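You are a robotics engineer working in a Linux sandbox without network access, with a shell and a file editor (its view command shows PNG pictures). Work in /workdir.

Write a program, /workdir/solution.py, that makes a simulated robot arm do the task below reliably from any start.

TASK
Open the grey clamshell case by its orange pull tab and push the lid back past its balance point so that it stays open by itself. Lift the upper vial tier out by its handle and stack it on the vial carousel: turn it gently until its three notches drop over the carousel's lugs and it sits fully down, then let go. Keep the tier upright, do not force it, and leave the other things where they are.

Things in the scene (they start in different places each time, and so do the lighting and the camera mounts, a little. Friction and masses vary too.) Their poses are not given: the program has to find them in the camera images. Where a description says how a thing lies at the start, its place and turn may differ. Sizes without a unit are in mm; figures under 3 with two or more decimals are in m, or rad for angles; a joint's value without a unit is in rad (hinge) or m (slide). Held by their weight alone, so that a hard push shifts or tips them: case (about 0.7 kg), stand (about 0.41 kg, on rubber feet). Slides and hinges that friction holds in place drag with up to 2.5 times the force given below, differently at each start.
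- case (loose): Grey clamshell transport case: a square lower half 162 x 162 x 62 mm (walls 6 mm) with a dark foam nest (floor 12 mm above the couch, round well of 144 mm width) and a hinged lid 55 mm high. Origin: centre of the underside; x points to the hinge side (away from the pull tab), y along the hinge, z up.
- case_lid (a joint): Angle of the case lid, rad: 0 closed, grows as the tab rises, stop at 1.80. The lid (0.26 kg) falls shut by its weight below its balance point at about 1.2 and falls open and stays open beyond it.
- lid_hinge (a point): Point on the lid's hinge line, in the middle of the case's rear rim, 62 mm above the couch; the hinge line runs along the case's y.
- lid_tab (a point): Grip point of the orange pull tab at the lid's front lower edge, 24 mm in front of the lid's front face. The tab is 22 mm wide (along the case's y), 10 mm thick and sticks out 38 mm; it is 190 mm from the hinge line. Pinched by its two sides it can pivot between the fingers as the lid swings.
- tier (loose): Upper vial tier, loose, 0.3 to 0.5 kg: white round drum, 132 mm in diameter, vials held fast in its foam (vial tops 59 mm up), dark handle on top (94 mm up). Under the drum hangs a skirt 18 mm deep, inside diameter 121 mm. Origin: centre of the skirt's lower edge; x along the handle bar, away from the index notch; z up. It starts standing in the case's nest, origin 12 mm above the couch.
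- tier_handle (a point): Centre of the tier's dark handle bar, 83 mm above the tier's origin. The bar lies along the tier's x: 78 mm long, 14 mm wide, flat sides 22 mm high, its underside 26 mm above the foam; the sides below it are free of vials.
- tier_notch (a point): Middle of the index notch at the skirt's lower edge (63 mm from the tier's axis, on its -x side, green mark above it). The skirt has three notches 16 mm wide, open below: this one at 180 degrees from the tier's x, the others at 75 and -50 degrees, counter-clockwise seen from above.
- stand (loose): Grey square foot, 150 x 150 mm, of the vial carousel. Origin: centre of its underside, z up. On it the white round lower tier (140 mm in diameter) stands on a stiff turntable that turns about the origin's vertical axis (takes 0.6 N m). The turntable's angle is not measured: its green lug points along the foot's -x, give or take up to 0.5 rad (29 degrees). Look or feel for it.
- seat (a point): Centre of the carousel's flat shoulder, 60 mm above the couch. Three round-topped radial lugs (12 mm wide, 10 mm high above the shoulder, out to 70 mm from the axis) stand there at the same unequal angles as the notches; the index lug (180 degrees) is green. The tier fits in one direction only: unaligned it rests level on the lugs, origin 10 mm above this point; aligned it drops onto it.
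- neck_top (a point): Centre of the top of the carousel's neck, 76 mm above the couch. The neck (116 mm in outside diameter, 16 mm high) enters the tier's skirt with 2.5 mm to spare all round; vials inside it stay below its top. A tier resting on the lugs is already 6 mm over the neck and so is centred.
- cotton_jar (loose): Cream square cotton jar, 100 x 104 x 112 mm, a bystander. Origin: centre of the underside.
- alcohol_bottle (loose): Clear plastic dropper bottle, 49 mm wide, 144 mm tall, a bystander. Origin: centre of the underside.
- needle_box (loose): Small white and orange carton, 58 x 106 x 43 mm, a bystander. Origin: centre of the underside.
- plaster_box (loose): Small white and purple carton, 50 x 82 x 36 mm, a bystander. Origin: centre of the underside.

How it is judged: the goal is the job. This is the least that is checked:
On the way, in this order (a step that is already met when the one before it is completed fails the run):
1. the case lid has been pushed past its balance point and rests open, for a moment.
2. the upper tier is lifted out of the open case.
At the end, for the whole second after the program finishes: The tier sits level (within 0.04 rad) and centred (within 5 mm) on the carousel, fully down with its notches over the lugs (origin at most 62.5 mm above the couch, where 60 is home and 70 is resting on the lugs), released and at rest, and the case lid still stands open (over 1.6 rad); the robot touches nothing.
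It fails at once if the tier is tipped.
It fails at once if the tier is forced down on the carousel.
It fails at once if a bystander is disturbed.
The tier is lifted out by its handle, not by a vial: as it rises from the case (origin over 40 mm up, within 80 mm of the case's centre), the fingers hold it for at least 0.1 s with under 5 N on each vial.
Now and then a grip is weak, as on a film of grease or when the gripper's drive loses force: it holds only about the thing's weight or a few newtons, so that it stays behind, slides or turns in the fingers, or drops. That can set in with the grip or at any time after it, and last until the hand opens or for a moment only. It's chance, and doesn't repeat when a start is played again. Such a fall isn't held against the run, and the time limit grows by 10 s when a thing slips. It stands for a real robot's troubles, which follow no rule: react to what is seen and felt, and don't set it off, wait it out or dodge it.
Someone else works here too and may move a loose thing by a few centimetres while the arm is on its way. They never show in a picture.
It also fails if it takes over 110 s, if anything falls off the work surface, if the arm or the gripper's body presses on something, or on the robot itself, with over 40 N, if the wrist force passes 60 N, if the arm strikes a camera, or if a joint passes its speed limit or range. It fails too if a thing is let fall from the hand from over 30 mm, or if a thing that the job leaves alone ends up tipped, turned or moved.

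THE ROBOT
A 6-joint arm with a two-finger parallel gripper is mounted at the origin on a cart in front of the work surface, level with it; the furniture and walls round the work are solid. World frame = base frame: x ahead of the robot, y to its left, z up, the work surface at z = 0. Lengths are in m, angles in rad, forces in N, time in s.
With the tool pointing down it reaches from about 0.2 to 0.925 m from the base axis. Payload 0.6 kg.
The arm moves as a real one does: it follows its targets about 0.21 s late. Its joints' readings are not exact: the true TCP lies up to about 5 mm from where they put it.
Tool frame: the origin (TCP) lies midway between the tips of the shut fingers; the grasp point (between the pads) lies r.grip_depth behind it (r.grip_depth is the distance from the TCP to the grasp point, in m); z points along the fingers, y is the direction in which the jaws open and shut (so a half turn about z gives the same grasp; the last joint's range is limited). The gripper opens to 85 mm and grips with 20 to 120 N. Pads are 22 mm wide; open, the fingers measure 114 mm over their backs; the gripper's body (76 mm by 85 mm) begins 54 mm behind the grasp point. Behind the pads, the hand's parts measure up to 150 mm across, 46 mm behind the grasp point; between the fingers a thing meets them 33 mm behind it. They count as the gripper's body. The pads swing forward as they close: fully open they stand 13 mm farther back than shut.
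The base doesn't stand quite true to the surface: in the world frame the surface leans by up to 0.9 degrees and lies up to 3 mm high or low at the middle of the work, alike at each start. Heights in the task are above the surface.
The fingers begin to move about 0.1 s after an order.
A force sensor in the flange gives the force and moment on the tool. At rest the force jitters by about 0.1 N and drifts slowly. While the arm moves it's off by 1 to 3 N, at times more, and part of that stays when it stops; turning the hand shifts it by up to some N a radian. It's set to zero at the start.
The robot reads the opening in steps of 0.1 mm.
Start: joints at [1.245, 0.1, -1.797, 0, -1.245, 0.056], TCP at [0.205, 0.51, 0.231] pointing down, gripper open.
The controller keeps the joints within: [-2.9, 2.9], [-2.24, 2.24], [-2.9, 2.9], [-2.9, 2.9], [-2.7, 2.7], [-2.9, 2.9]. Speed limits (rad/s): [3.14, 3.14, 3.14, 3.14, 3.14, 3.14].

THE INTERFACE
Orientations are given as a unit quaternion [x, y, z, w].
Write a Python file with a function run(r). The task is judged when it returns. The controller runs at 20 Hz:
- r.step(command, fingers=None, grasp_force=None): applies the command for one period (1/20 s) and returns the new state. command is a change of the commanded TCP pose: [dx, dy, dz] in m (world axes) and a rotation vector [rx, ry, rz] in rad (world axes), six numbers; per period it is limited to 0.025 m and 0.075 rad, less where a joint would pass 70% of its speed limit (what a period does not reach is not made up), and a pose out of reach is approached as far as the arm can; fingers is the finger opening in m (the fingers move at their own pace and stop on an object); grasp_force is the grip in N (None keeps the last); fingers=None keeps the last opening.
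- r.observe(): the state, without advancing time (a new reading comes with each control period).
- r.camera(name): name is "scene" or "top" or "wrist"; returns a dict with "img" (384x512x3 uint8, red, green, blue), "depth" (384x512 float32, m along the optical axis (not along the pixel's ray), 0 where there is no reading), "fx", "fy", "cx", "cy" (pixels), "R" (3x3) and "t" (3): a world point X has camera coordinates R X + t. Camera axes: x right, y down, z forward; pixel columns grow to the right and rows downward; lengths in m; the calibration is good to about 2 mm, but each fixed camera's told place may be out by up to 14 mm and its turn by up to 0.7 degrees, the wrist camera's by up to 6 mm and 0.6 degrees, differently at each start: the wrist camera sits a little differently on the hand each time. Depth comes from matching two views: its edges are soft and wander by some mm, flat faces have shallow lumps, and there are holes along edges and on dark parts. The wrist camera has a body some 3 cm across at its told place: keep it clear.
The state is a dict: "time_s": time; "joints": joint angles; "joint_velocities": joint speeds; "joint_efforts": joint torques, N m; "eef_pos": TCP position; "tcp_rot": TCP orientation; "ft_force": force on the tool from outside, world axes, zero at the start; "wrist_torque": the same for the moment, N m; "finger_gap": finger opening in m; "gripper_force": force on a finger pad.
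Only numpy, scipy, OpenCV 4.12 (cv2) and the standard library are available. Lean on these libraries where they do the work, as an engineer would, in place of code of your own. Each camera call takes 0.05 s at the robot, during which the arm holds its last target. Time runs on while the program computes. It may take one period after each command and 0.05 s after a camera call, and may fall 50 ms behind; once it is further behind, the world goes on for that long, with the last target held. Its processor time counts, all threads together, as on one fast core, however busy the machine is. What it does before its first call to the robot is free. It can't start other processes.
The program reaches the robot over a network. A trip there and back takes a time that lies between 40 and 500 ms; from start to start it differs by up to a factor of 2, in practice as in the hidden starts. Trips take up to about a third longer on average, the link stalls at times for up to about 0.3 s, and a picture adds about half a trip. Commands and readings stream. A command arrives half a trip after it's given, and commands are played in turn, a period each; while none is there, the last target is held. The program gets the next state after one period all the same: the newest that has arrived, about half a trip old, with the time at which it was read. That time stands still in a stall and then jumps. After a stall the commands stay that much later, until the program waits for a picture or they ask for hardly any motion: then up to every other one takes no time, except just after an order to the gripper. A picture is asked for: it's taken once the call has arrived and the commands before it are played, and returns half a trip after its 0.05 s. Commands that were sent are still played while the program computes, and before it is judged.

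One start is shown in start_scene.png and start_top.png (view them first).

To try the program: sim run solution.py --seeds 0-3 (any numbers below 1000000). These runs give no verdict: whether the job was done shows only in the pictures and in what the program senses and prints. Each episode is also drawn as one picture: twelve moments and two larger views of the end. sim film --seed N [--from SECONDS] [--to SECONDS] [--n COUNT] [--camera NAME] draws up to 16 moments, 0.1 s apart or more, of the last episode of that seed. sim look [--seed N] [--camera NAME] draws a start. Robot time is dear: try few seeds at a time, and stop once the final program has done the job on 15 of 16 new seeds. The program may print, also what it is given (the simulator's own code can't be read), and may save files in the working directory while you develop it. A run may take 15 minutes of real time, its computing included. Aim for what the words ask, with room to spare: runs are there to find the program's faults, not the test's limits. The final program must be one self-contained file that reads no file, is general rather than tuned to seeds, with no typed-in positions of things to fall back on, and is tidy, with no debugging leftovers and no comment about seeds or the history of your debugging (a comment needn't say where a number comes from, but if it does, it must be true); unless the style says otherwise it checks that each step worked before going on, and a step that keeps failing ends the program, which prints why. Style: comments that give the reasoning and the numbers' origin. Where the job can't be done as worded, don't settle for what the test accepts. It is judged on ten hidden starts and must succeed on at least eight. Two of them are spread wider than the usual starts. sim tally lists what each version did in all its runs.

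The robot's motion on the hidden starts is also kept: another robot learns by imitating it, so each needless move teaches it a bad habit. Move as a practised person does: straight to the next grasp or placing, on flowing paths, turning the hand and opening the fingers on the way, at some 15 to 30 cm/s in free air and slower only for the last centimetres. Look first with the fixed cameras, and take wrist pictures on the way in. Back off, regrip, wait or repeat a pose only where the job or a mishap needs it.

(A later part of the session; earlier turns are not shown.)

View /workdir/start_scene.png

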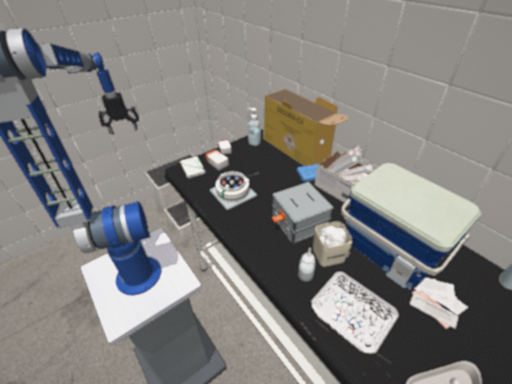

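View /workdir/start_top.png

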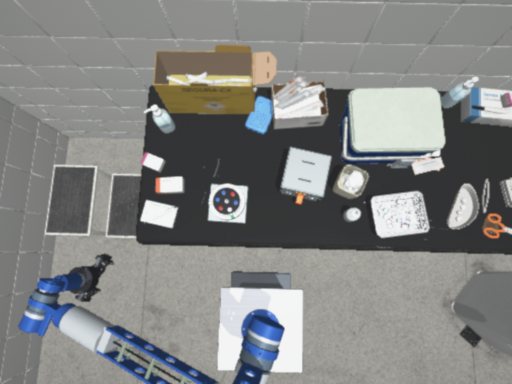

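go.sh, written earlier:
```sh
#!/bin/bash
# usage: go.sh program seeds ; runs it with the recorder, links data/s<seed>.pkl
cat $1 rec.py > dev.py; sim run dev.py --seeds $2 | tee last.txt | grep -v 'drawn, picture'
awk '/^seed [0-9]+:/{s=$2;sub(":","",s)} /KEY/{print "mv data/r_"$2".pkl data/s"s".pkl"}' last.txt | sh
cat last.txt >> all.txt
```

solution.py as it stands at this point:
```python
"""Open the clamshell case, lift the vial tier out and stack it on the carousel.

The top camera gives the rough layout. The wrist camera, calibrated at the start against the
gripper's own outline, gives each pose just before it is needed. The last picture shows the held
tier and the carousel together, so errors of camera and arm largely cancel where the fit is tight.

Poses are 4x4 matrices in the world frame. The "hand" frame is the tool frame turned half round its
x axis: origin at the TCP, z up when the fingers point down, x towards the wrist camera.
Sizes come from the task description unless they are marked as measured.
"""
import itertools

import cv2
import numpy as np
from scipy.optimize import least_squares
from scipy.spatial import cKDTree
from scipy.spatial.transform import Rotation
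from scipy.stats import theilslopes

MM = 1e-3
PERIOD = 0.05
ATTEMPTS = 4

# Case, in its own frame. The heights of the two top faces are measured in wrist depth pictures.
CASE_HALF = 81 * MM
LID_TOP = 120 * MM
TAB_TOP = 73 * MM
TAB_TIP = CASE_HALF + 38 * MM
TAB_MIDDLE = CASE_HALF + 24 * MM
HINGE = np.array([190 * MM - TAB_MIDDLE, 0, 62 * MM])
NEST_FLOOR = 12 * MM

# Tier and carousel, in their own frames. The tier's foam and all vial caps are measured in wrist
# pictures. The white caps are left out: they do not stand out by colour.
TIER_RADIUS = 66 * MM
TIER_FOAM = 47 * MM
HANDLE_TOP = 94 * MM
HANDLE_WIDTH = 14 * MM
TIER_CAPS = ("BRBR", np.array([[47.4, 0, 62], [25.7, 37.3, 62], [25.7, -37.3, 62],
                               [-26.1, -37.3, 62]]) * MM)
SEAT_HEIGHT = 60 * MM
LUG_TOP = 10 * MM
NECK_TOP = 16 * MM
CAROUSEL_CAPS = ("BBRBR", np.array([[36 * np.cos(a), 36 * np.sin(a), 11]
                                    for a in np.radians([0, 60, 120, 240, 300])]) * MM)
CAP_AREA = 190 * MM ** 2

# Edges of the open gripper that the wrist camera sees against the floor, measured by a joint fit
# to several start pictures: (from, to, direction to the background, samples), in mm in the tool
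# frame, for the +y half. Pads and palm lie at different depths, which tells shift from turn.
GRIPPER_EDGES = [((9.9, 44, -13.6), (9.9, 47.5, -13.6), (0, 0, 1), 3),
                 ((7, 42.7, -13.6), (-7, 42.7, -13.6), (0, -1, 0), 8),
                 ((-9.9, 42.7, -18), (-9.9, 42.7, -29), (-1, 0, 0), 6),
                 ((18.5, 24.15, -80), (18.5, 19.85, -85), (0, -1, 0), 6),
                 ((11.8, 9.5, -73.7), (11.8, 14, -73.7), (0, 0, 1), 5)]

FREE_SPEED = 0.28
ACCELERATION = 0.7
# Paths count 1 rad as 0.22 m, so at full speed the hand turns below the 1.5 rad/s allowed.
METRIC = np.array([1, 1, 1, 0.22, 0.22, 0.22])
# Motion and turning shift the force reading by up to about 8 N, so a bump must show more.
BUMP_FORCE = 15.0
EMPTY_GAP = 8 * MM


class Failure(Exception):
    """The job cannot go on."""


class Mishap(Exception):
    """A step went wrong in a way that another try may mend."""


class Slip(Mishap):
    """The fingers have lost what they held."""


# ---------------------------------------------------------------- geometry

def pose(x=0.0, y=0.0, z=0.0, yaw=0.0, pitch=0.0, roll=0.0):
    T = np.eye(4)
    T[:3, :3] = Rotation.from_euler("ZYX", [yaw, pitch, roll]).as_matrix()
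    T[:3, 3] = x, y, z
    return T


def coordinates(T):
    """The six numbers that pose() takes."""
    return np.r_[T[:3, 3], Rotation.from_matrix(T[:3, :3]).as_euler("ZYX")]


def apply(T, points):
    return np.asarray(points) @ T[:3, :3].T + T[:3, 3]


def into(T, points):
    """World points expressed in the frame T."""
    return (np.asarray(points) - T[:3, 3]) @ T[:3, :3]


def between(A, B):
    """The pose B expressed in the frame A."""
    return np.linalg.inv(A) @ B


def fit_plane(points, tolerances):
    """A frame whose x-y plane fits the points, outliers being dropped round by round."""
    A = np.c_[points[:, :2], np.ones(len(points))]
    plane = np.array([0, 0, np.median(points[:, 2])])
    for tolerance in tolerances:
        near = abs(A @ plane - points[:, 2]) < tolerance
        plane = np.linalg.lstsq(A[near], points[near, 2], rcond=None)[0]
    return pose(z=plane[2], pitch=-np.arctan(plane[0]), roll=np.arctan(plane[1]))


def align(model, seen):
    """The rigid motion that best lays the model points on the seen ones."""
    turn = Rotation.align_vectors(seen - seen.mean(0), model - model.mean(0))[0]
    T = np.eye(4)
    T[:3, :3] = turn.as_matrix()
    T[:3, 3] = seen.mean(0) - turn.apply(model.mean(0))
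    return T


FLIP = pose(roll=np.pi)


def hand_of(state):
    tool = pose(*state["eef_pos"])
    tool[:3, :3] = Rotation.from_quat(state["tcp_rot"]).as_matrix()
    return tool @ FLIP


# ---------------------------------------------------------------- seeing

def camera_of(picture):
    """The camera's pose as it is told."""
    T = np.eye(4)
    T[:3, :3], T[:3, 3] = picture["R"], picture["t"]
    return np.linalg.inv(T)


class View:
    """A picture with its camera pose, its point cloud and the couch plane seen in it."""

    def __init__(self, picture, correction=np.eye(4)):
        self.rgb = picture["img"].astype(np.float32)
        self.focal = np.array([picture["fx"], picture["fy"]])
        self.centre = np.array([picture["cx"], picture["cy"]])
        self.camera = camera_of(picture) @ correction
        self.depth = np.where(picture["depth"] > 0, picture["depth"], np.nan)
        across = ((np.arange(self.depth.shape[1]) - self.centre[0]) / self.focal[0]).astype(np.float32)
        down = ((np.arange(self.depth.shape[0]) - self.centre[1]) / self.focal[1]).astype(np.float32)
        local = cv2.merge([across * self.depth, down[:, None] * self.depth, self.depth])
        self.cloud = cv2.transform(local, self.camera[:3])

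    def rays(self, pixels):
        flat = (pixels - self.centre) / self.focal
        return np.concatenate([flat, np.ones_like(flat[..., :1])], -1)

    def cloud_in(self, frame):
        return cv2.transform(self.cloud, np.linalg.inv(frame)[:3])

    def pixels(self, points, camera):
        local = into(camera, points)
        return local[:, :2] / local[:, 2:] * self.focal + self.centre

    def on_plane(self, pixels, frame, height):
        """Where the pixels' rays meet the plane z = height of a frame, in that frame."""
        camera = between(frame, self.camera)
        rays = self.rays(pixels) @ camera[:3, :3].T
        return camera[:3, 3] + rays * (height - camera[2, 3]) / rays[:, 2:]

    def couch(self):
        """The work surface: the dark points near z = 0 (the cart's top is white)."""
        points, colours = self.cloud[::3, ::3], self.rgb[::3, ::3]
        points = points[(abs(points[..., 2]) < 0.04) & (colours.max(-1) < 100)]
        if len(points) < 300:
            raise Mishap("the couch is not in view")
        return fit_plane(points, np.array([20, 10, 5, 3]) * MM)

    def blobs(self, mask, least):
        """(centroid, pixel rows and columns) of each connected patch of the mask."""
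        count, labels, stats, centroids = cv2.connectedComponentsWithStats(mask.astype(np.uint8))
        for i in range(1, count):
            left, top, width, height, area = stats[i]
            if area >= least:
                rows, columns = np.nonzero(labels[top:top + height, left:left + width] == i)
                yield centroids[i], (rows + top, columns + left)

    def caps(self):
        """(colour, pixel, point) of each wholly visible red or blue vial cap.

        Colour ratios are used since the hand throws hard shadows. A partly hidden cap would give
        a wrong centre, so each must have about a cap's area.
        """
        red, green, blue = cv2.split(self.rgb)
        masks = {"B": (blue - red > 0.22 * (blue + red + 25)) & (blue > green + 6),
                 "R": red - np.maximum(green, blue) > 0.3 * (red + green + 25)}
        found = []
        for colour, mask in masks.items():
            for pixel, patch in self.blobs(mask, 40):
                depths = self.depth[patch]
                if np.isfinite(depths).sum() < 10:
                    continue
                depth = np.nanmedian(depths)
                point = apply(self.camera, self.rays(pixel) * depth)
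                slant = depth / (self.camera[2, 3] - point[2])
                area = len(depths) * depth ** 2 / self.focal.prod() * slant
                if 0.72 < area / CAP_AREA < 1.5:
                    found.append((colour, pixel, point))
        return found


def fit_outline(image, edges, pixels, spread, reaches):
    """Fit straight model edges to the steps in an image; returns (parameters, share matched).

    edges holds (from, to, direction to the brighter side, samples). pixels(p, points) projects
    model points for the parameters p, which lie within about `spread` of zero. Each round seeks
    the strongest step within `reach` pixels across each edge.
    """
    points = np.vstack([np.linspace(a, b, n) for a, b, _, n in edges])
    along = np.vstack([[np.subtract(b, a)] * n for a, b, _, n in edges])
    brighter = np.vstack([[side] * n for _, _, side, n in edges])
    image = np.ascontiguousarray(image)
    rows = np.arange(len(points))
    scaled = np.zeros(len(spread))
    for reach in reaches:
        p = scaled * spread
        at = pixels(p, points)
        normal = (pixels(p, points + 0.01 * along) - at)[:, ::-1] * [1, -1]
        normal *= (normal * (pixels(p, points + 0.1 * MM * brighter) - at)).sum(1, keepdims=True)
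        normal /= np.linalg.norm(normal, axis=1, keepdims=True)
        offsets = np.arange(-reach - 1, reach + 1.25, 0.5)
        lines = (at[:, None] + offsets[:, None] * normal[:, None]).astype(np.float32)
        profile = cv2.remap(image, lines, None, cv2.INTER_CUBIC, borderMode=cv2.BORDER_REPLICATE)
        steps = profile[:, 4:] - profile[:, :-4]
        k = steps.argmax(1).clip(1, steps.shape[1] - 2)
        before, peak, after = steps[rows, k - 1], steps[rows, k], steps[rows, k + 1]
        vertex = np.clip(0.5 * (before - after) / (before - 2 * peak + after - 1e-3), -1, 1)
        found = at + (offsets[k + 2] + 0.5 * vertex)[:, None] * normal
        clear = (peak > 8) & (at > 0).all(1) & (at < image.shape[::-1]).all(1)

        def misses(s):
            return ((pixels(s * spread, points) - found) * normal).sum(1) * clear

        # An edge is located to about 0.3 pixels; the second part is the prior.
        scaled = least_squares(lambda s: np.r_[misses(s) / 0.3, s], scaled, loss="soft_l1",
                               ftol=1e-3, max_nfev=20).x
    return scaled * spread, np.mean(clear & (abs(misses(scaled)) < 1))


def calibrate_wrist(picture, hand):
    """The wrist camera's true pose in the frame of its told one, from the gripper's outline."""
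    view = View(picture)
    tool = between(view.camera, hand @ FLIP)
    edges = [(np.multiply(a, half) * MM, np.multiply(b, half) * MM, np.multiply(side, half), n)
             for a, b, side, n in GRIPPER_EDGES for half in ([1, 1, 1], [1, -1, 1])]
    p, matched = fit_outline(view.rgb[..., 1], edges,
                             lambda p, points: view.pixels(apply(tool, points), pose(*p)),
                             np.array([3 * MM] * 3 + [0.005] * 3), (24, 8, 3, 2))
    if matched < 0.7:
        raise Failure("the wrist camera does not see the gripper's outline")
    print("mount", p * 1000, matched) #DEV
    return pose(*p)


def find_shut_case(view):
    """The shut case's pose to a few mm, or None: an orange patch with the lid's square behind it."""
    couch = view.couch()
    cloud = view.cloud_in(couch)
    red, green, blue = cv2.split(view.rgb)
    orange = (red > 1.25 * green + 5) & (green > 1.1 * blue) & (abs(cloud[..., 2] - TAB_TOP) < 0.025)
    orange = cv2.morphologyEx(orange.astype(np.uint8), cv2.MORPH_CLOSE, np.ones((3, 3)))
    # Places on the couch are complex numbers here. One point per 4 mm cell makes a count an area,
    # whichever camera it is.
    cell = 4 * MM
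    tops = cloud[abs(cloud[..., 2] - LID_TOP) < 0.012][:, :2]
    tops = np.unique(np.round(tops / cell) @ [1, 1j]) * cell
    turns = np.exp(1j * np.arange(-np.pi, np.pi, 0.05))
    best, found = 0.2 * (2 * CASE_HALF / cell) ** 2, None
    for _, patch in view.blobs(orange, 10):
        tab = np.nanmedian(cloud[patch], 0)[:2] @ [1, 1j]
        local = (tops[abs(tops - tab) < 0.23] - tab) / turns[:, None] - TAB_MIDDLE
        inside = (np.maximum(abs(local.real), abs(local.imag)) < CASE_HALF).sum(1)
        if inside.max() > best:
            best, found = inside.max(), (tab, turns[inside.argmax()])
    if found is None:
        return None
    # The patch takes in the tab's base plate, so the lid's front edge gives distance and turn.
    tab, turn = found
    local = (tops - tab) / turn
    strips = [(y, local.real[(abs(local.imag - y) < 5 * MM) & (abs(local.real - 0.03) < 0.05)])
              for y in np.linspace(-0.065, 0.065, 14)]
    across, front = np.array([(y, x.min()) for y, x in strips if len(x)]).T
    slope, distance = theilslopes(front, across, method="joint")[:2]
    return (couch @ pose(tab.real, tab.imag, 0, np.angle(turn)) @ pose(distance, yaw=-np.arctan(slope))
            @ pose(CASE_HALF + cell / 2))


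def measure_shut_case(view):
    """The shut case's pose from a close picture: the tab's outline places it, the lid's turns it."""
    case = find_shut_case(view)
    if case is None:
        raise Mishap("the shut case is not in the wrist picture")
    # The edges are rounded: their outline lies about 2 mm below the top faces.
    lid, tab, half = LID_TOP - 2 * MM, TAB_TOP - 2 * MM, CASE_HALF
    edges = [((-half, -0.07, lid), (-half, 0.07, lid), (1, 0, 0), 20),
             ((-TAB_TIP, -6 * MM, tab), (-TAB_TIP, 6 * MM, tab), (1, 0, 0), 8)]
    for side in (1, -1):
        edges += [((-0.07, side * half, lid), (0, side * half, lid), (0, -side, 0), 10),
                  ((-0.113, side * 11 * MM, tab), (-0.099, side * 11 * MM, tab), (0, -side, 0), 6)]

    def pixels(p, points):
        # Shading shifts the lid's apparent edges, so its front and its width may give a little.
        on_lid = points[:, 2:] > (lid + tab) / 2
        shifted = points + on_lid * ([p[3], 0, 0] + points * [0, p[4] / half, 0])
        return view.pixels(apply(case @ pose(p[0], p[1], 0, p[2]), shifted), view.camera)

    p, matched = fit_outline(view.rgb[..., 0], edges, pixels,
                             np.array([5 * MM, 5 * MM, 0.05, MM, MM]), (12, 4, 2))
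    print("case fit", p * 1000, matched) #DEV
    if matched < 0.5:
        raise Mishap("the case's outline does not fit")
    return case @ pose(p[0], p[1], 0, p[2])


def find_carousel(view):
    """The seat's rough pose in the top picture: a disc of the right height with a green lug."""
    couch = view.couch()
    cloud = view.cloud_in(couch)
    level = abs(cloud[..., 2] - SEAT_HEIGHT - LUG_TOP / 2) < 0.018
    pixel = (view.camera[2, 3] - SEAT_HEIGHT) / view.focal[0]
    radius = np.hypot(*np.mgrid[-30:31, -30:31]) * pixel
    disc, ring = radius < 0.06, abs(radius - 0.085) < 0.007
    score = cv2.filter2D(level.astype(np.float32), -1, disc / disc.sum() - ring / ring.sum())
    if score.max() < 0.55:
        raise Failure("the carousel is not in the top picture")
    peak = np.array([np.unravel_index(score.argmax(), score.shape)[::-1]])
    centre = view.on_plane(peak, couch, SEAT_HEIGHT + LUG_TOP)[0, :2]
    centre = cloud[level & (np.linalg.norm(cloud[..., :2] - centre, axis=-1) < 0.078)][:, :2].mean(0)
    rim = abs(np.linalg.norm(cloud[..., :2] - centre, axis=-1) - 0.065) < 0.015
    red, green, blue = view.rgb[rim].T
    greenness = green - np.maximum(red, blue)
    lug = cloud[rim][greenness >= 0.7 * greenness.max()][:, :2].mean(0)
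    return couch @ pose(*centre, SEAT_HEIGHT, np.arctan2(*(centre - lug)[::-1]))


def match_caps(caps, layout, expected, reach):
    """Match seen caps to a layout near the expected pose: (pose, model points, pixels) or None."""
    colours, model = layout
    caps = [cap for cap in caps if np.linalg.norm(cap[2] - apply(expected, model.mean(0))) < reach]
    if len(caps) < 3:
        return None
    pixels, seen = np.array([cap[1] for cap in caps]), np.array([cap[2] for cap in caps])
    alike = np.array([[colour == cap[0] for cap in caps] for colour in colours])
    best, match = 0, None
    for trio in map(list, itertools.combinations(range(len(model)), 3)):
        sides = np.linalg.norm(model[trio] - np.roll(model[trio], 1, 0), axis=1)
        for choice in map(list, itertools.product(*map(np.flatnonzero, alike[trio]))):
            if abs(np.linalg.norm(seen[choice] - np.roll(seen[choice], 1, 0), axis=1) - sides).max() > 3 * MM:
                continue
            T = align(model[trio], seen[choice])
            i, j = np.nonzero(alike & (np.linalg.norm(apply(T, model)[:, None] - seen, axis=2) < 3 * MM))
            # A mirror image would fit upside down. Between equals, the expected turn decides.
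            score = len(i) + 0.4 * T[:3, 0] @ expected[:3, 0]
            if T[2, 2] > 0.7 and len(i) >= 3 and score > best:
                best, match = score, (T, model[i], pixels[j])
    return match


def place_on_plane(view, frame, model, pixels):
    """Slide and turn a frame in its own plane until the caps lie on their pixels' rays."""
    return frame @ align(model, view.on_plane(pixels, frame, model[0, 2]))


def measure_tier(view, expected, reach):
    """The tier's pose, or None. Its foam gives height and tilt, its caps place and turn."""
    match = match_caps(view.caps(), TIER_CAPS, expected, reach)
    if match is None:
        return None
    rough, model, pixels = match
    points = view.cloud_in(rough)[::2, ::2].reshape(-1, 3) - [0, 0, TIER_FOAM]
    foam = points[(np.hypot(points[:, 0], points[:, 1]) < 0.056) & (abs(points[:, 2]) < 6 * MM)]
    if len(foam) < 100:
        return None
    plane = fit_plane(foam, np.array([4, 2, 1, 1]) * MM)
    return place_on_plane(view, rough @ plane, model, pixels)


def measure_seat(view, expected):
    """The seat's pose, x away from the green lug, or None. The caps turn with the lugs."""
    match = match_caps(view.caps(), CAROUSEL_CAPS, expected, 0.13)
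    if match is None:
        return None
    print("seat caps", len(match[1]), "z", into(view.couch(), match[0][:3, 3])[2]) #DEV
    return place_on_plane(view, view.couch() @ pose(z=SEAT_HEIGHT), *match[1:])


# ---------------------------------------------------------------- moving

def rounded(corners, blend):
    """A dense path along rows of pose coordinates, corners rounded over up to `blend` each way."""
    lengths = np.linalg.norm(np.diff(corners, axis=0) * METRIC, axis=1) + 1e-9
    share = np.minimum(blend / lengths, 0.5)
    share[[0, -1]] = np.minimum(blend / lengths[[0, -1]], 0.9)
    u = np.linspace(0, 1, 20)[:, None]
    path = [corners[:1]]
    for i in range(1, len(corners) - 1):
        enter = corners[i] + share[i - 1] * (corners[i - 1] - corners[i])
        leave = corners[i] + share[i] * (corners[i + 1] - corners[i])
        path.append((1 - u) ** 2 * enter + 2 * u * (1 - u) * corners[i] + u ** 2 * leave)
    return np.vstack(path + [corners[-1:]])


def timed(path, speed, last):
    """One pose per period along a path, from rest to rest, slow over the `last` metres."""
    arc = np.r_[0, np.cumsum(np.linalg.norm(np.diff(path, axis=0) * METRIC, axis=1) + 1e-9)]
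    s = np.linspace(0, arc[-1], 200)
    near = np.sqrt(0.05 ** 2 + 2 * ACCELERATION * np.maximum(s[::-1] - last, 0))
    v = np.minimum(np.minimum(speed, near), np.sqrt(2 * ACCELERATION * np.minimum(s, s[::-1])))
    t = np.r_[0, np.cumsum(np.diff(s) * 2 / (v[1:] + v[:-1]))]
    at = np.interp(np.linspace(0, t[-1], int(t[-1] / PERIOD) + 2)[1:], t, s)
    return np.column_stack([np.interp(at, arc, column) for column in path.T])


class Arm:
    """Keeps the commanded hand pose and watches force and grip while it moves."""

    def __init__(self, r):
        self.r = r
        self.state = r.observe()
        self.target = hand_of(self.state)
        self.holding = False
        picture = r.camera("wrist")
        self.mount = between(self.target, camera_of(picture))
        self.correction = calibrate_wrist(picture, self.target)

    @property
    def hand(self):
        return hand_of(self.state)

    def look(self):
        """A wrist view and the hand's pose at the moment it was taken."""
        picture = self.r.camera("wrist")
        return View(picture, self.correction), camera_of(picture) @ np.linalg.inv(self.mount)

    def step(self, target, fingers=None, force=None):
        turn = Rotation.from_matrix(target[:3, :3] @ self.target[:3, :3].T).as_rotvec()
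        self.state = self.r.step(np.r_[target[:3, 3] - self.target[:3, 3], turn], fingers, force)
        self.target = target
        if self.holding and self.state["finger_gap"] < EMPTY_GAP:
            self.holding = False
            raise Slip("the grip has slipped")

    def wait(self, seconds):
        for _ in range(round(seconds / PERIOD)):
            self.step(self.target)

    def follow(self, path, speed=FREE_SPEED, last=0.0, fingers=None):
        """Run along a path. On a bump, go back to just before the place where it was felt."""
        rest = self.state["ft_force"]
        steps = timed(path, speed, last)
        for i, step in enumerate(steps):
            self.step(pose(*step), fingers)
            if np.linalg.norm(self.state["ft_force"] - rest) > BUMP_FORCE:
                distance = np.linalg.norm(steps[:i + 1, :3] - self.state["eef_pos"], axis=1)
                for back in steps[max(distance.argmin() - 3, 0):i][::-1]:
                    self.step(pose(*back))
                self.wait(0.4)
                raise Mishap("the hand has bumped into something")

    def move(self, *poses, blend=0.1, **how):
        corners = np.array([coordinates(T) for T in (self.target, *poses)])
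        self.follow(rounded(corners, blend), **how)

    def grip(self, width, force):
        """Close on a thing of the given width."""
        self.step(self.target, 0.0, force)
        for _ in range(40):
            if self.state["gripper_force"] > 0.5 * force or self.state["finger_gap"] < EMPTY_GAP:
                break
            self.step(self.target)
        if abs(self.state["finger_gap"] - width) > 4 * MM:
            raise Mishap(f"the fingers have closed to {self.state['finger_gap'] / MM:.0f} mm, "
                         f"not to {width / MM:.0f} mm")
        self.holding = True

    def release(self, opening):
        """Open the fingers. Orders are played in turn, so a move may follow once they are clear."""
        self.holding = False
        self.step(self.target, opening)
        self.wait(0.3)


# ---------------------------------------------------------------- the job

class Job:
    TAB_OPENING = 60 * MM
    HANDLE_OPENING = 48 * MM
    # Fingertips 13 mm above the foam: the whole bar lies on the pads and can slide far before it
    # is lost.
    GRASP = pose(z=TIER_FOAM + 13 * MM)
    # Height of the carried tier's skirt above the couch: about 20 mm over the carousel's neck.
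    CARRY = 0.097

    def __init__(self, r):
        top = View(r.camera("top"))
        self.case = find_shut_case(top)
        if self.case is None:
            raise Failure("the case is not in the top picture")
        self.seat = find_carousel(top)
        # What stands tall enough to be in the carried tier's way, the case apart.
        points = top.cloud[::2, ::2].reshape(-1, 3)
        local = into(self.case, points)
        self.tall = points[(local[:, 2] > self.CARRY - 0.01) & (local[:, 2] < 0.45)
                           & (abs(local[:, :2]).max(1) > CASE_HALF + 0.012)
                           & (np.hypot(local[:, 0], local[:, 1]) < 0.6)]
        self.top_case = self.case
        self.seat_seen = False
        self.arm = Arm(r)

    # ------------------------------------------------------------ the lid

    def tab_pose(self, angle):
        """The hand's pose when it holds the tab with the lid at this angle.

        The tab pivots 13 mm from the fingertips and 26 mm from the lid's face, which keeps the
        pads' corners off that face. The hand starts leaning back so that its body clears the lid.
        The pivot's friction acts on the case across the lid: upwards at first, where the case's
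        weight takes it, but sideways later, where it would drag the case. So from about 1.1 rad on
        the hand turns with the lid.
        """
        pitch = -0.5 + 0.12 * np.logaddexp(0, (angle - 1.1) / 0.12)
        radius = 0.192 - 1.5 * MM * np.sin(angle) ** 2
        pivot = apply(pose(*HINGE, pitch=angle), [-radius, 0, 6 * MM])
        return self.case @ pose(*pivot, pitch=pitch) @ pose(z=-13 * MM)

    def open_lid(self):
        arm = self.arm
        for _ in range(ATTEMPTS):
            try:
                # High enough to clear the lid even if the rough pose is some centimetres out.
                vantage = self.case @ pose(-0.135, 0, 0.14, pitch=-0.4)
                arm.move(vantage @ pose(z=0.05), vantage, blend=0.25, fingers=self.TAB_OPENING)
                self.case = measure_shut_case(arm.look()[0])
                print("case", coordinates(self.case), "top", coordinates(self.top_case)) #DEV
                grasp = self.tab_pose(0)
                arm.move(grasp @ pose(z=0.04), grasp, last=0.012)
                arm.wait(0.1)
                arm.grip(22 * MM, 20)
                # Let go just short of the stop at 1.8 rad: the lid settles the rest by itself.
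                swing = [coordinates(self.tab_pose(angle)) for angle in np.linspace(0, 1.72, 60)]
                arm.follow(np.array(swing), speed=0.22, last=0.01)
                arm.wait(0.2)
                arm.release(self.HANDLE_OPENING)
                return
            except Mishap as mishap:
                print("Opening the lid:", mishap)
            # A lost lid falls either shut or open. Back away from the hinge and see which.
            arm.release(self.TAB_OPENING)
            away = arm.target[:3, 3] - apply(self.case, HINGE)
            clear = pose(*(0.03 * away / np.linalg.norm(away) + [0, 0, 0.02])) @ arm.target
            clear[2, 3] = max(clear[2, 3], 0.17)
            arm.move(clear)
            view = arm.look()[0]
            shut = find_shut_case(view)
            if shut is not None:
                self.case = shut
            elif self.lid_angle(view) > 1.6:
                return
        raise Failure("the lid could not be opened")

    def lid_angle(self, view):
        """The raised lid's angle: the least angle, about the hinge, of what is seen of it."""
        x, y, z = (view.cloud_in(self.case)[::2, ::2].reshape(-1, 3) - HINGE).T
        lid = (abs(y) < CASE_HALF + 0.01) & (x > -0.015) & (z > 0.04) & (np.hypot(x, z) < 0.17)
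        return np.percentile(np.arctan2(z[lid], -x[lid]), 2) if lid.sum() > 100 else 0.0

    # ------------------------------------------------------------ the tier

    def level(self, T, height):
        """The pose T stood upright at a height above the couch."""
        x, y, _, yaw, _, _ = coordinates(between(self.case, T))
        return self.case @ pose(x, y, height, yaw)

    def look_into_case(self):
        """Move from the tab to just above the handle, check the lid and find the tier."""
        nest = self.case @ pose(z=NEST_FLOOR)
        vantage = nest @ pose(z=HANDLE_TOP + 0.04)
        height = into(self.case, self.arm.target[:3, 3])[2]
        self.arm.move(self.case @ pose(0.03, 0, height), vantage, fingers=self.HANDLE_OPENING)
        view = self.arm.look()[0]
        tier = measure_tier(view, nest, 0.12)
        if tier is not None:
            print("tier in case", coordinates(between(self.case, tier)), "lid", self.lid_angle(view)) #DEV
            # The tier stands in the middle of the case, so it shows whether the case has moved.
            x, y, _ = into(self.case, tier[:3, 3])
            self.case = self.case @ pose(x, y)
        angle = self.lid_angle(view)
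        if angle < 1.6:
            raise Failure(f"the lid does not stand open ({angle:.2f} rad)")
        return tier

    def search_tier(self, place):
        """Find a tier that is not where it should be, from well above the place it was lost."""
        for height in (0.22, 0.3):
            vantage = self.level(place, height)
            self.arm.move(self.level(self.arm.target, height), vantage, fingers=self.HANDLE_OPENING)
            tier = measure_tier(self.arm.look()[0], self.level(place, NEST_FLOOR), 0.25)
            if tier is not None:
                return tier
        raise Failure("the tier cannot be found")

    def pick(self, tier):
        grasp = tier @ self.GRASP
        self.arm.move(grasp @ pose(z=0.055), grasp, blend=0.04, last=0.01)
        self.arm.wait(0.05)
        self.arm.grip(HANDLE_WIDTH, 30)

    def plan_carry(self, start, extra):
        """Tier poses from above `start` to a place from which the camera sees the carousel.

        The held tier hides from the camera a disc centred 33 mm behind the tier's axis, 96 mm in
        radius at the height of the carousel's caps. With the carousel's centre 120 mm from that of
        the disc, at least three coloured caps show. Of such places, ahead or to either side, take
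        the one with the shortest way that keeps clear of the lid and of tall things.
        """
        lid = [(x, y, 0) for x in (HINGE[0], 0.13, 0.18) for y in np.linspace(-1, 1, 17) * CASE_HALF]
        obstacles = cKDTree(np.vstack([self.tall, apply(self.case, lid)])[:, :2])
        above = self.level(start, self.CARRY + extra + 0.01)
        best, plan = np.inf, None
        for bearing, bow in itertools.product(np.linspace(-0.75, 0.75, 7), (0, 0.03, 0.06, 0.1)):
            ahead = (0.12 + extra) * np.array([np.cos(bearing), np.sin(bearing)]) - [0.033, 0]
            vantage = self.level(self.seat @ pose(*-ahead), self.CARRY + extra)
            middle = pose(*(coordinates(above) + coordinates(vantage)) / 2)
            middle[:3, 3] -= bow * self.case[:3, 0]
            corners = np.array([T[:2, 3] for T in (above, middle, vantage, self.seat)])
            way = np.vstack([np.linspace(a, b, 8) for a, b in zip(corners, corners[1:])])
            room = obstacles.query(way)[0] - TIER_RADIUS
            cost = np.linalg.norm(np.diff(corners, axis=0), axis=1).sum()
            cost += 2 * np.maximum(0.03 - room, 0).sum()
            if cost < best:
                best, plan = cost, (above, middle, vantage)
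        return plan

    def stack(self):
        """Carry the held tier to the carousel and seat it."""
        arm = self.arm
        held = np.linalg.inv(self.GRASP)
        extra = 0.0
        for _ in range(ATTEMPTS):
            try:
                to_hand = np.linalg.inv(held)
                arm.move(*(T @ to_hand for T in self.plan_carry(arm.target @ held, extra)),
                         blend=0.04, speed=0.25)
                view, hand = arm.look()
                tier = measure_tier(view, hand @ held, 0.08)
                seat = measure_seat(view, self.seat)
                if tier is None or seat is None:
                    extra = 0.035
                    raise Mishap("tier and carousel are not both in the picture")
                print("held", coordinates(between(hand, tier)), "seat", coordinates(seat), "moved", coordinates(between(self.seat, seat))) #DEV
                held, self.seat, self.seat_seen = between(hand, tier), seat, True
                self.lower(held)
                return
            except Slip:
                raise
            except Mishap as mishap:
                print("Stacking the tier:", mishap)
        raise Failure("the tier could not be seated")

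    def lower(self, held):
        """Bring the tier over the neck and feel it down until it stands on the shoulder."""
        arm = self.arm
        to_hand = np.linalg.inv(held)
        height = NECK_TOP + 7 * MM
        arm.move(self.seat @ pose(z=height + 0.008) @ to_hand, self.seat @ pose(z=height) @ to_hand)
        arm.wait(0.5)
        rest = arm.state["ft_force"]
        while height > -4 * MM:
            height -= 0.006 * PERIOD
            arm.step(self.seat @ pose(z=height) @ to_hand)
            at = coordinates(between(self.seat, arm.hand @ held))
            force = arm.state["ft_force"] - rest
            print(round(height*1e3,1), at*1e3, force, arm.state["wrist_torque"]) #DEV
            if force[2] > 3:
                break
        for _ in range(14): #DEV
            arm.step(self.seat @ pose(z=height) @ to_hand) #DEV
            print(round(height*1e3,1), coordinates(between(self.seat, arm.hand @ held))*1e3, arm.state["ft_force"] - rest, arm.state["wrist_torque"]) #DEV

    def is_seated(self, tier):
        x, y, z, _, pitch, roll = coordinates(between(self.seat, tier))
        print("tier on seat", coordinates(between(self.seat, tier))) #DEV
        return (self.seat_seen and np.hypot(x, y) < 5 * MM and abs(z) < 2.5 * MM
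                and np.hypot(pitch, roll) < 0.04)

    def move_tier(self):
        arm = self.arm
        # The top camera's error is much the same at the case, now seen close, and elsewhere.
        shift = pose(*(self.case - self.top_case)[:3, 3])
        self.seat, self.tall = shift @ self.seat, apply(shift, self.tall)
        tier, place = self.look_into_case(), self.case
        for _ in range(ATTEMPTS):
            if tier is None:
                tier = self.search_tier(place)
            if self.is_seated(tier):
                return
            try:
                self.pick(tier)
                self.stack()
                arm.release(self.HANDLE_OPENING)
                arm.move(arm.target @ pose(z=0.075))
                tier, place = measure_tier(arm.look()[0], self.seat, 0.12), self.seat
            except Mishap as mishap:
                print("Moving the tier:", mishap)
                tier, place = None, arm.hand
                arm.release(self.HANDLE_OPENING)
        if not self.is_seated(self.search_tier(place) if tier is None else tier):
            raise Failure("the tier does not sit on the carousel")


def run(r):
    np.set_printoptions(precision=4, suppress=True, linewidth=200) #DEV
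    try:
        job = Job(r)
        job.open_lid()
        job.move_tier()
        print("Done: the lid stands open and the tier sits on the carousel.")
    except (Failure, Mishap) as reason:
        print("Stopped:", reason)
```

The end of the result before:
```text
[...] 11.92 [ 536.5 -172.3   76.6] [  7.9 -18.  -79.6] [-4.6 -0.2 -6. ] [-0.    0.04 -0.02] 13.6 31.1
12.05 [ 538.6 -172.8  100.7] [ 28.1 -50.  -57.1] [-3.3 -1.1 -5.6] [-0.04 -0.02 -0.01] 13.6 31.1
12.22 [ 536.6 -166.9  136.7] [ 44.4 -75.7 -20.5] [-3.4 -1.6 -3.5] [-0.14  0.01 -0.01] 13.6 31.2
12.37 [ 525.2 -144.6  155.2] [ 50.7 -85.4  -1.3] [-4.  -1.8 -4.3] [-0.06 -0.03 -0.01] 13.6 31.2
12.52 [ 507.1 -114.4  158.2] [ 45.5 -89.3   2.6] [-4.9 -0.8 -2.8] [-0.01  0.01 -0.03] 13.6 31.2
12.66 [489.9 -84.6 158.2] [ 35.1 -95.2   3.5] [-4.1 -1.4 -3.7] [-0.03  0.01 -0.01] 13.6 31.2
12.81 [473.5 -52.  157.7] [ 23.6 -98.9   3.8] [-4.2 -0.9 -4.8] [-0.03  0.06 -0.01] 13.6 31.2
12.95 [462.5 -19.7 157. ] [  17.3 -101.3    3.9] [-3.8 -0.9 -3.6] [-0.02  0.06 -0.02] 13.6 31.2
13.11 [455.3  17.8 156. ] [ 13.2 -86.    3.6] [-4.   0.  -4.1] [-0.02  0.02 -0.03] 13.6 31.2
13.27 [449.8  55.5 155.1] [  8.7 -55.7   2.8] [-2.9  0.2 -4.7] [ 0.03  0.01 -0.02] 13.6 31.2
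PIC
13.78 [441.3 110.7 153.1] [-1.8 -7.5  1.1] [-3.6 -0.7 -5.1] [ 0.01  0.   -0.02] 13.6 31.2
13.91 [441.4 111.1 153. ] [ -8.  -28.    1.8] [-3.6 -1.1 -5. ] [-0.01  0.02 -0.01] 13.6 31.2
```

```bash
cd /workdir; python3 - <<'E'
s=open('solution.py').read()
a=s.index("    def lower(self, held):"); b=s.index("    def is_seated")
s=s[:a]+'''    def lower(self, seat, held):
        """Bring the tier over the neck and down onto the shoulder, turning it if a lug stops it."""
        arm = self.arm
        height = NECK_TOP + 7 * MM
        arm.move(*(seat @ pose(z=z) @ np.linalg.inv(held) for z in (height + 0.008, height)))
        for _ in range(ATTEMPTS + 1):
            height, load = self.feel_down(seat, held, height)
            print("contact", height, load) #DEV
            if height < SEATED:
                return
            # Stopped short. Ease off; the reading of the push is still on its way.
            arm.step(seat @ pose(z=height + 2 * MM) @ np.linalg.inv(held))
            arm.wait(0.4)
            load = max(list(arm.loads)[-10:], key=lambda reading: reading[2]) - load
            view, hand = arm.look()
            tier = measure_tier(view, hand @ held, 0.08)
            slid = 0.0 if tier is None else into(hand @ held, tier[:3, 3])[2]
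            print("stopped", height, load, slid) #DEV
            if abs(slid) > 2 * MM:
                held, height = between(hand, tier), max(height + slid, 0)
            elif height < LUG_TOP + 2 * MM and abs(load[5]) > 0.04:
                # A lug's round top twists the tier towards the notch; give way to that.
                seat = seat @ pose(yaw=0.035 * np.sign(load[5]))
            else:
                break
            height += 2 * MM
            arm.move(seat @ pose(z=height) @ np.linalg.inv(held))
        raise Mishap(f"the tier has stopped {height / MM:.0f} mm above the seat")

    def feel_down(self, seat, held, height):
        """Lower the tier until it is borne; returns its height and the load before the touch.

        The contact is stiff (measured: about 5 N/mm) and the arm runs on for about half a second
        after a touch, so it slows to a creep where the shoulder is expected.
        """
        arm = self.arm
        free = list(arm.loads)[-3:]
        while height > -5 * MM:
            height -= PERIOD * np.interp(height, [0, 3 * MM], [1.5 * MM, 8 * MM])
            arm.step(seat @ pose(z=height) @ np.linalg.inv(held))
            rest = np.median(free[-16:], axis=0)
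            now = into(seat, (arm.hand @ held)[:3, 3])[2]
            push = arm.loads[-1] - rest
            if (push[2] > 2.5 and now < NECK_TOP + 3 * MM) or np.linalg.norm(push[:3]) > 7:
                arm.step(seat @ pose(z=now) @ np.linalg.inv(held))
                return now, rest
            free.append(arm.loads[-1])
        raise Mishap("the tier does not touch the seat")

'''+s[b:]
s=s.replace("self.lower(held)","self.lower(seat, held)")
s=s.replace("NECK_TOP = 16 * MM\n","NECK_TOP = 16 * MM\nSEATED = 2.5 * MM\n").replace("abs(z) < 2.5 * MM","abs(z) < SEATED")
s=s.replace("import itertools\n","import itertools\nfrom collections import deque\n")
s=s.replace('''        self.holding = False
        picture =''','''        self.holding = False
        self.loads = deque([np.zeros(6)], maxlen=20)  # the last second's forces and moments
        picture =''')
s=s.replace('''        self.target = target
        if self.holding''','''        self.target = target
        self.loads.append(np.r_[self.state["ft_force"], self.state["wrist_torque"]])
        if self.holding''')
s=s.replace('''        rest = self.state["ft_force"]
        steps''','''        steps''')
s=s.replace('''            if np.linalg.norm(self.state["ft_force"] - rest) > BUMP_FORCE:
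''','''            # The sensor's zero wanders, so the last two readings are held against the recent ones.
            change = np.array(self.loads)[-2:, :3] - np.median(self.loads, axis=0)[:3]
            if np.linalg.norm(change, axis=1).min() > BUMP_FORCE:
''')
s=s.replace('''# Motion and turning shift the force reading by up to about 8 N, so a bump must show more.
BUMP_FORCE = 15.0''','''# Taking up the tier or the lid changes the force reading by up to about 10 N; a bump shows more.
BUMP_FORCE = 14.0''')
s=s.replace('''        self.holding = True
''','''        self.holding = True
        # The arm is at rest now: take up the small standing offset between target and reading.
        self.target = self.hand
''')
open('solution.py','w').write(s)
E
./go.sh solution.py 2-9
```

```text
seed 2: ran (25.22 s, 0.05 s of it while the program computed)
  peaks (forces smoothed over 0.04 s; joint_speed as a share of its limit): {'wrist_N': 11.86, 'joint_speed': 0.29}; upsets: ['stand was moved 19 mm at 12.3 s']
  printed:
    mount [-1.1182 -3.8459 -0.556  -5.3975 -2.7374  5.7215] 1.0
    case fit [ 0.0778 -0.0014  8.7131 -0.2397 -1.6277] 1.0
    case [ 0.5615  0.2002 -0.0018 -0.2052  0.0073  0.0064] top [ 0.5771  0.2094  0.01   -0.1532  0.0067  0.0149]
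    tier in case [ 0.0052  0.0006  0.0111 -0.0486 -0.0008  0.0006] lid 1.8386296717906672
    tier on seat [ 0.0077  0.2028 -0.0489 -0.2232 -0.0013 -0.0074]
    seat caps 5 z 0.05835575799295255
    held [-0.0009  0.     -0.0605  0.0008  0.0019 -0.0001] seat [ 0.5627 -0.0004  0.0569 -0.0502  0.001   0.018 ] moved [ 0.0096  0.0036  0.0018 -0.0195 -0.0041  0.0025]
    contact 0.013786257379221173 [-1.8434 -1.0681 -3.7091 -0.0152 -0.0056 -0.0221]
    stopped 0.013786257379221173 [-4.742   3.0141 14.6258  0.1357  0.9636 -0.092 ] -3.572902482962759e-06
    Stacking the tier: the tier has stopped 14 mm above the seat
    seat caps 5 z 0.05915916826440636
    held [-0.0008  0.     -0.0606  0.0004  0.0013 -0.001 ] seat [ 0.5787 -0.0092  0.0556 -0.0545  0.0045  0.0114] moved [ 0.0164 -0.008  -0.0012 -0.0043  0.0034 -0.0066]
    contact -0.0015025228975172767 [-1.861  -1.1231 -3.4397 -0.0166 -0.0146 -0.0273]
    tier on seat [-0.0002 -0.0001 -0.0015 -0.0019  0.0024 -0.0021]
    Done: the lid stands open and the tier sits on the carousel.
    KEY 02617100 T 23.8083
seed 3: ran (20.44 s)
  peaks (forces smoothed over 0.04 s; joint_speed as a share of its limit): {'wrist_N': 7.33, 'joint_speed': 0.32}; upsets: ['stand was moved 25 mm at 4.7 s']
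  printed:
    mount [-1.4046 -0.3228  3.8107  1.5307  5.3398  3.5704] 1.0
    case fit [-2.2872  3.1626 27.9815 -0.4846 -1.5132] 1.0
    case [ 0.5958 -0.0603 -0.0049  0.0397  0.0107  0.0094] top [ 0.5987 -0.0721  0.0048  0.0018  0.012   0.0034]
    tier in case [-0.0025  0.      0.0116 -0.0444 -0.0009  0.0017] lid 1.789339275903095
    tier on seat [ 0.0555 -0.2682 -0.0484  0.1159 -0.0018  0.0072]
    seat caps 5 z 0.05964279384782378
    held [ 0.      0.     -0.0604 -0.0015 -0.0005 -0.0016] seat [ 0.5668  0.2328  0.0581 -0.0836  0.0109  0.0082] moved [-0.0069  0.0198  0.0016  0.0369 -0.0014  0.0058]
    contact -0.0007904505253473756 [-0.0559 -1.717  -4.3127 -0.032  -0.0031 -0.0185]
    tier on seat [-0.0002  0.0002 -0.0006 -0.0003 -0.0006 -0.001 ]
    Done: the lid stands open and the tier sits on the carousel.
    KEY 0140fdb0 T 19.0667
seed 4: ran (19.28 s, 0.05 s of it while the program computed)
  peaks (forces smoothed over 0.04 s; joint_speed as a share of its limit): {'wrist_N': 6.7, 'joint_speed': 0.31}
  printed:
    mount [-0.5439  1.8672 -2.778   5.0206  0.9446 -1.1925] 1.0
    case fit [ -0.9152  -1.8814 -11.2856  -0.5428  -0.8679] 0.9333333333333333
    case [ 0.5862  0.1665 -0.005  -0.2079  0.0187  0.0065] top [ 0.5829  0.1712 -0.0107 -0.2205  0.0159  0.0091]
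    tier in case [ 0.0024  0.0016  0.0131 -0.0464 -0.0028  0.0004] lid 1.8156027670649606
    tier on seat [ 0.1118  0.1628 -0.0469 -0.389   0.0001 -0.0025]
    seat caps 4 z 0.06020584436540427
    held [-0.0002  0.0002 -0.0602 -0.0004  0.0022  0.0006] seat [ 0.5097 -0.0117  0.0544  0.1274  0.0125  0.0118] moved [ 0.0085 -0.0035  0.0006 -0.0074  0.0007 -0.0021]
    contact 0.00011231596798774761 [-0.1812  3.9156 -4.1712  0.113   0.0055 -0.0326]
    tier on seat [-0.0007 -0.0002 -0.0001  0.0006  0.0015 -0.0004]
    Done: the lid stands open and the tier sits on the carousel.
    KEY 020354e8 T 17.9
seed 5: ran (19.96 s, 0.05 s of it while the program computed)
  peaks (forces smoothed over 0.04 s; joint_speed as a share of its limit): {'wrist_N': 7.4, 'joint_speed': 0.32}
  printed:
    mount [-2.2571  4.0762  0.1516 -4.4155  1.2497 -1.5148] 1.0
    case fit [-1.3852 -0.6715 11.2683 -0.3295 -0.892 ] 1.0
    case [ 0.5894 -0.1334 -0.0077 -0.108   0.0139  0.0082] top [ 0.5941 -0.1336 -0.0075 -0.1494  0.0102  0.0092]
    tier in case [ 0.0015  0.0017  0.0123 -0.0558 -0.0004  0.0006] lid 1.7887363882981402
    tier on seat [ 0.0085 -0.324  -0.0477 -0.3671  0.0036 -0.001 ]
    seat caps 4 z 0.05985123178860468
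    held [-0.0002  0.0001 -0.0599  0.0029  0.0008 -0.001 ] seat [0.5253 0.1856 0.0562 0.2465 0.0095 0.0117] moved [ 0.0077  0.0011 -0.      0.0433  0.0036 -0.0007]
    contact 0.00019069040334232257 [ 2.9839 -0.6428 -3.9729 -0.04   -0.1746 -0.0553]
    tier on seat [-0.0002  0.0001  0.     -0.0007 -0.0015  0.0004]
    Done: the lid stands open and the tier sits on the carousel.
    KEY 01caddea T 18.5833
seed 6: ran (20.07 s)
  peaks (forces smoothed over 0.04 s; joint_speed as a share of its limit): {'wrist_N': 6.21, 'joint_speed': 0.34}
  printed:
    mount [-2.6303 -1.4109  5.4354  3.2861  3.1268  2.1118] 1.0
    case fit [-1.5493  0.0638  3.417  -0.3156 -1.4069] 1.0
    case [ 0.5287  0.1629 -0.0024 -0.0631  0.0122  0.0079] top [ 0.5309  0.1628  0.0046 -0.      0.0047  0.0048]
    tier in case [ 0.0002 -0.0018  0.0121 -0.341   0.0006  0.0005] lid 1.8108590176389334
    tier on seat [ 0.0669  0.2504 -0.0479 -0.8756  0.0086  0.0013]
    seat caps 4 z 0.05944111319049577
    held [-0.0005  0.0001 -0.0606  0.0005  0.0008  0.0004] seat [ 0.5882 -0.0922  0.0541  0.394   0.0075  0.0132] moved [ 0.0047 -0.0018 -0.002  -0.0774  0.005   0.0069]
    contact -0.000772051421871855 [ 2.3028 -2.6596 -3.9862 -0.0942 -0.0693  0.1159]
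    tier on seat [-0.0006 -0.0002 -0.0007  0.0005 -0.0005  0.0013]
    Done: the lid stands open and the tier sits on the carousel.
    KEY 004dfec1 T 18.7083
seed 7: ran (20.74 s, 0.05 s of it while the program computed)
  peaks (forces smoothed over 0.04 s; joint_speed as a share of its limit): {'wrist_N': 7.56, 'joint_speed': 0.31}
  printed:
    mount [ 1.68   -0.5398  2.5752  5.8341 -2.1228  2.131 ] 1.0
    case fit [-1.1291 -0.1477  2.5305 -0.0583 -0.8346] 1.0
    case [ 0.5551 -0.1426 -0.0076 -0.1394  0.0165  0.0067] top [ 0.565  -0.1296  0.0034 -0.0673 -0.0007  0.0125]
    tier in case [ 0.0003  0.0005  0.0128 -0.1867  0.0003  0.0017] lid 1.801542402339135
    tier on seat [-0.0123 -0.2512 -0.0472 -0.4594  0.0153 -0.007 ]
    seat caps 5 z 0.058864077040967785
    held [ 0.0001  0.0002 -0.06    0.0046  0.0006 -0.0005] seat [0.5461 0.1183 0.056  0.104  0.0105 0.0075] moved [ 0.013   0.0089  0.0004 -0.0294  0.0134 -0.0047]
    contact -0.00023333780974871122 [-0.1273 -2.9309 -3.6777 -0.0696 -0.0069 -0.0242]
    tier on seat [-0.0005  0.0002 -0.0005  0.0031  0.0042  0.002 ]
    Done: the lid stands open and the tier sits on the carousel.
    KEY 00244ec5 T 19.3583
seed 8: ran (24.32 s, 0.06 s of it while the program computed)
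  peaks (forces smoothed over 0.04 s; joint_speed as a share of its limit): {'wrist_N': 11.7, 'joint_speed': 0.3}; upsets: ['stand was moved 16 mm at 12.8 s']
  printed:
    mount [ 1.6339 -1.4915  2.2189 -6.4153 -2.1234  5.7174] 1.0
    case fit [-1.3031  1.9492 10.6965  0.1322 -0.5967] 1.0
    case [ 0.5196  0.1497 -0.0039  0.143   0.0042  0.0087] top [0.5239 0.1414 0.0039 0.1358 0.0068 0.0125]
    tier in case [ 0.0019  0.0002  0.0118 -0.2278  0.0022  0.0009] lid 1.8240310067980328
    tier on seat [-0.131   0.179  -0.0482  0.3056 -0.0011 -0.0023]
    seat caps 5 z 0.06007812851917669
    held [-0.0007  0.0003 -0.06    0.0009  0.0009  0.0006] seat [ 0.5836 -0.0702  0.0527 -0.3697  0.0103  0.0051] moved [ 0.0098 -0.0007 -0.0004  0.0207 -0.0017 -0.0026]
    contact 0.015687587301131952 [-1.4135  8.5515 -4.4062  0.0039 -0.0046 -0.0585]
    stopped 0.015687587301131952 [-6.0856 -0.759  15.1045  0.193   1.081   0.0466] -6.5894631803583805e-06
    Stacking the tier: the tier has stopped 16 mm above the seat
    seat caps 3 z 0.05959894023652994
    held [-0.0007  0.0002 -0.06    0.0022 -0.     -0.0003] seat [ 0.592  -0.0555  0.0531 -0.3712  0.0201  0.0098] moved [ 0.0025  0.0167  0.0004 -0.0015  0.0098  0.0047]
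    contact -0.00014383318652218217 [-1.6506  8.3231 -3.945  -0.0148 -0.0144 -0.0631]
    tier on seat [ 0.0001 -0.0004 -0.001  -0.0009 -0.0105 -0.0043]
    Done: the lid stands open and the tier sits on the carousel.
    KEY 0140aaf1 T 22.925
seed 9: ran (24.77 s, 0.05 s of it while the program computed)
  peaks (forces smoothed over 0.04 s; joint_speed as a share of its limit): {'wrist_N': 8.31, 'joint_speed': 0.31}; upsets: ['stand was moved 22 mm at 13.1 s']
  printed:
    mount [-2.7324 -1.4067  3.0716  0.1089 -0.8571 -3.3406] 1.0
    case fit [-0.8058  0.1115  5.1101  0.1967 -1.03  ] 1.0
    case [ 0.5783 -0.0608 -0.0062  0.0508  0.0081  0.0095] top [ 0.5951 -0.052  -0.0012  0.05    0.006   0.0106]
    tier in case [ 0.0004  0.0031  0.0117 -0.1915  0.0006  0.0013] lid 1.8207818868983492
    tier on seat [ 0.0333 -0.2452 -0.0483  0.3277  0.0025 -0.0002]
    seat caps 5 z 0.0588176464066654
    held [-0.0001 -0.0001 -0.06    0.0001 -0.0019 -0.0014] seat [ 0.6666  0.1813  0.0562 -0.3456 -0.001  -0.0044] moved [ 0.0033  0.0081  0.0004  0.1229 -0.0106 -0.0119]
    contact 0.014811894688915321 [-3.9744 -2.3804 -3.9583  0.0242 -0.0195  0.0971]
    stopped 0.014811894688915321 [-0.0876 -1.626  12.1914 -0.3241  0.6218 -0.0082] 2.3157128066637816e-05
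    Stacking the tier: the tier has stopped 15 mm above the seat
    seat caps 3 z 0.05979338088126113
    held [-0.0009 -0.0001 -0.0599  0.0005  0.0077 -0.0014] seat [ 0.6472  0.1701  0.0549 -0.3397  0.0115  0.0043] moved [-0.0145 -0.0171 -0.0014  0.006   0.0125  0.0086]
    contact -8.971461204654776e-05 [-4.0475 -2.1768 -4.2923  0.0113 -0.0176  0.0819]
    tier on seat [-0.     -0.0001 -0.0003 -0.0018 -0.0014  0.001 ]
    Done: the lid stands open and the tier sits on the carousel.
    KEY 022ebd24 T 23.375
8 run
```

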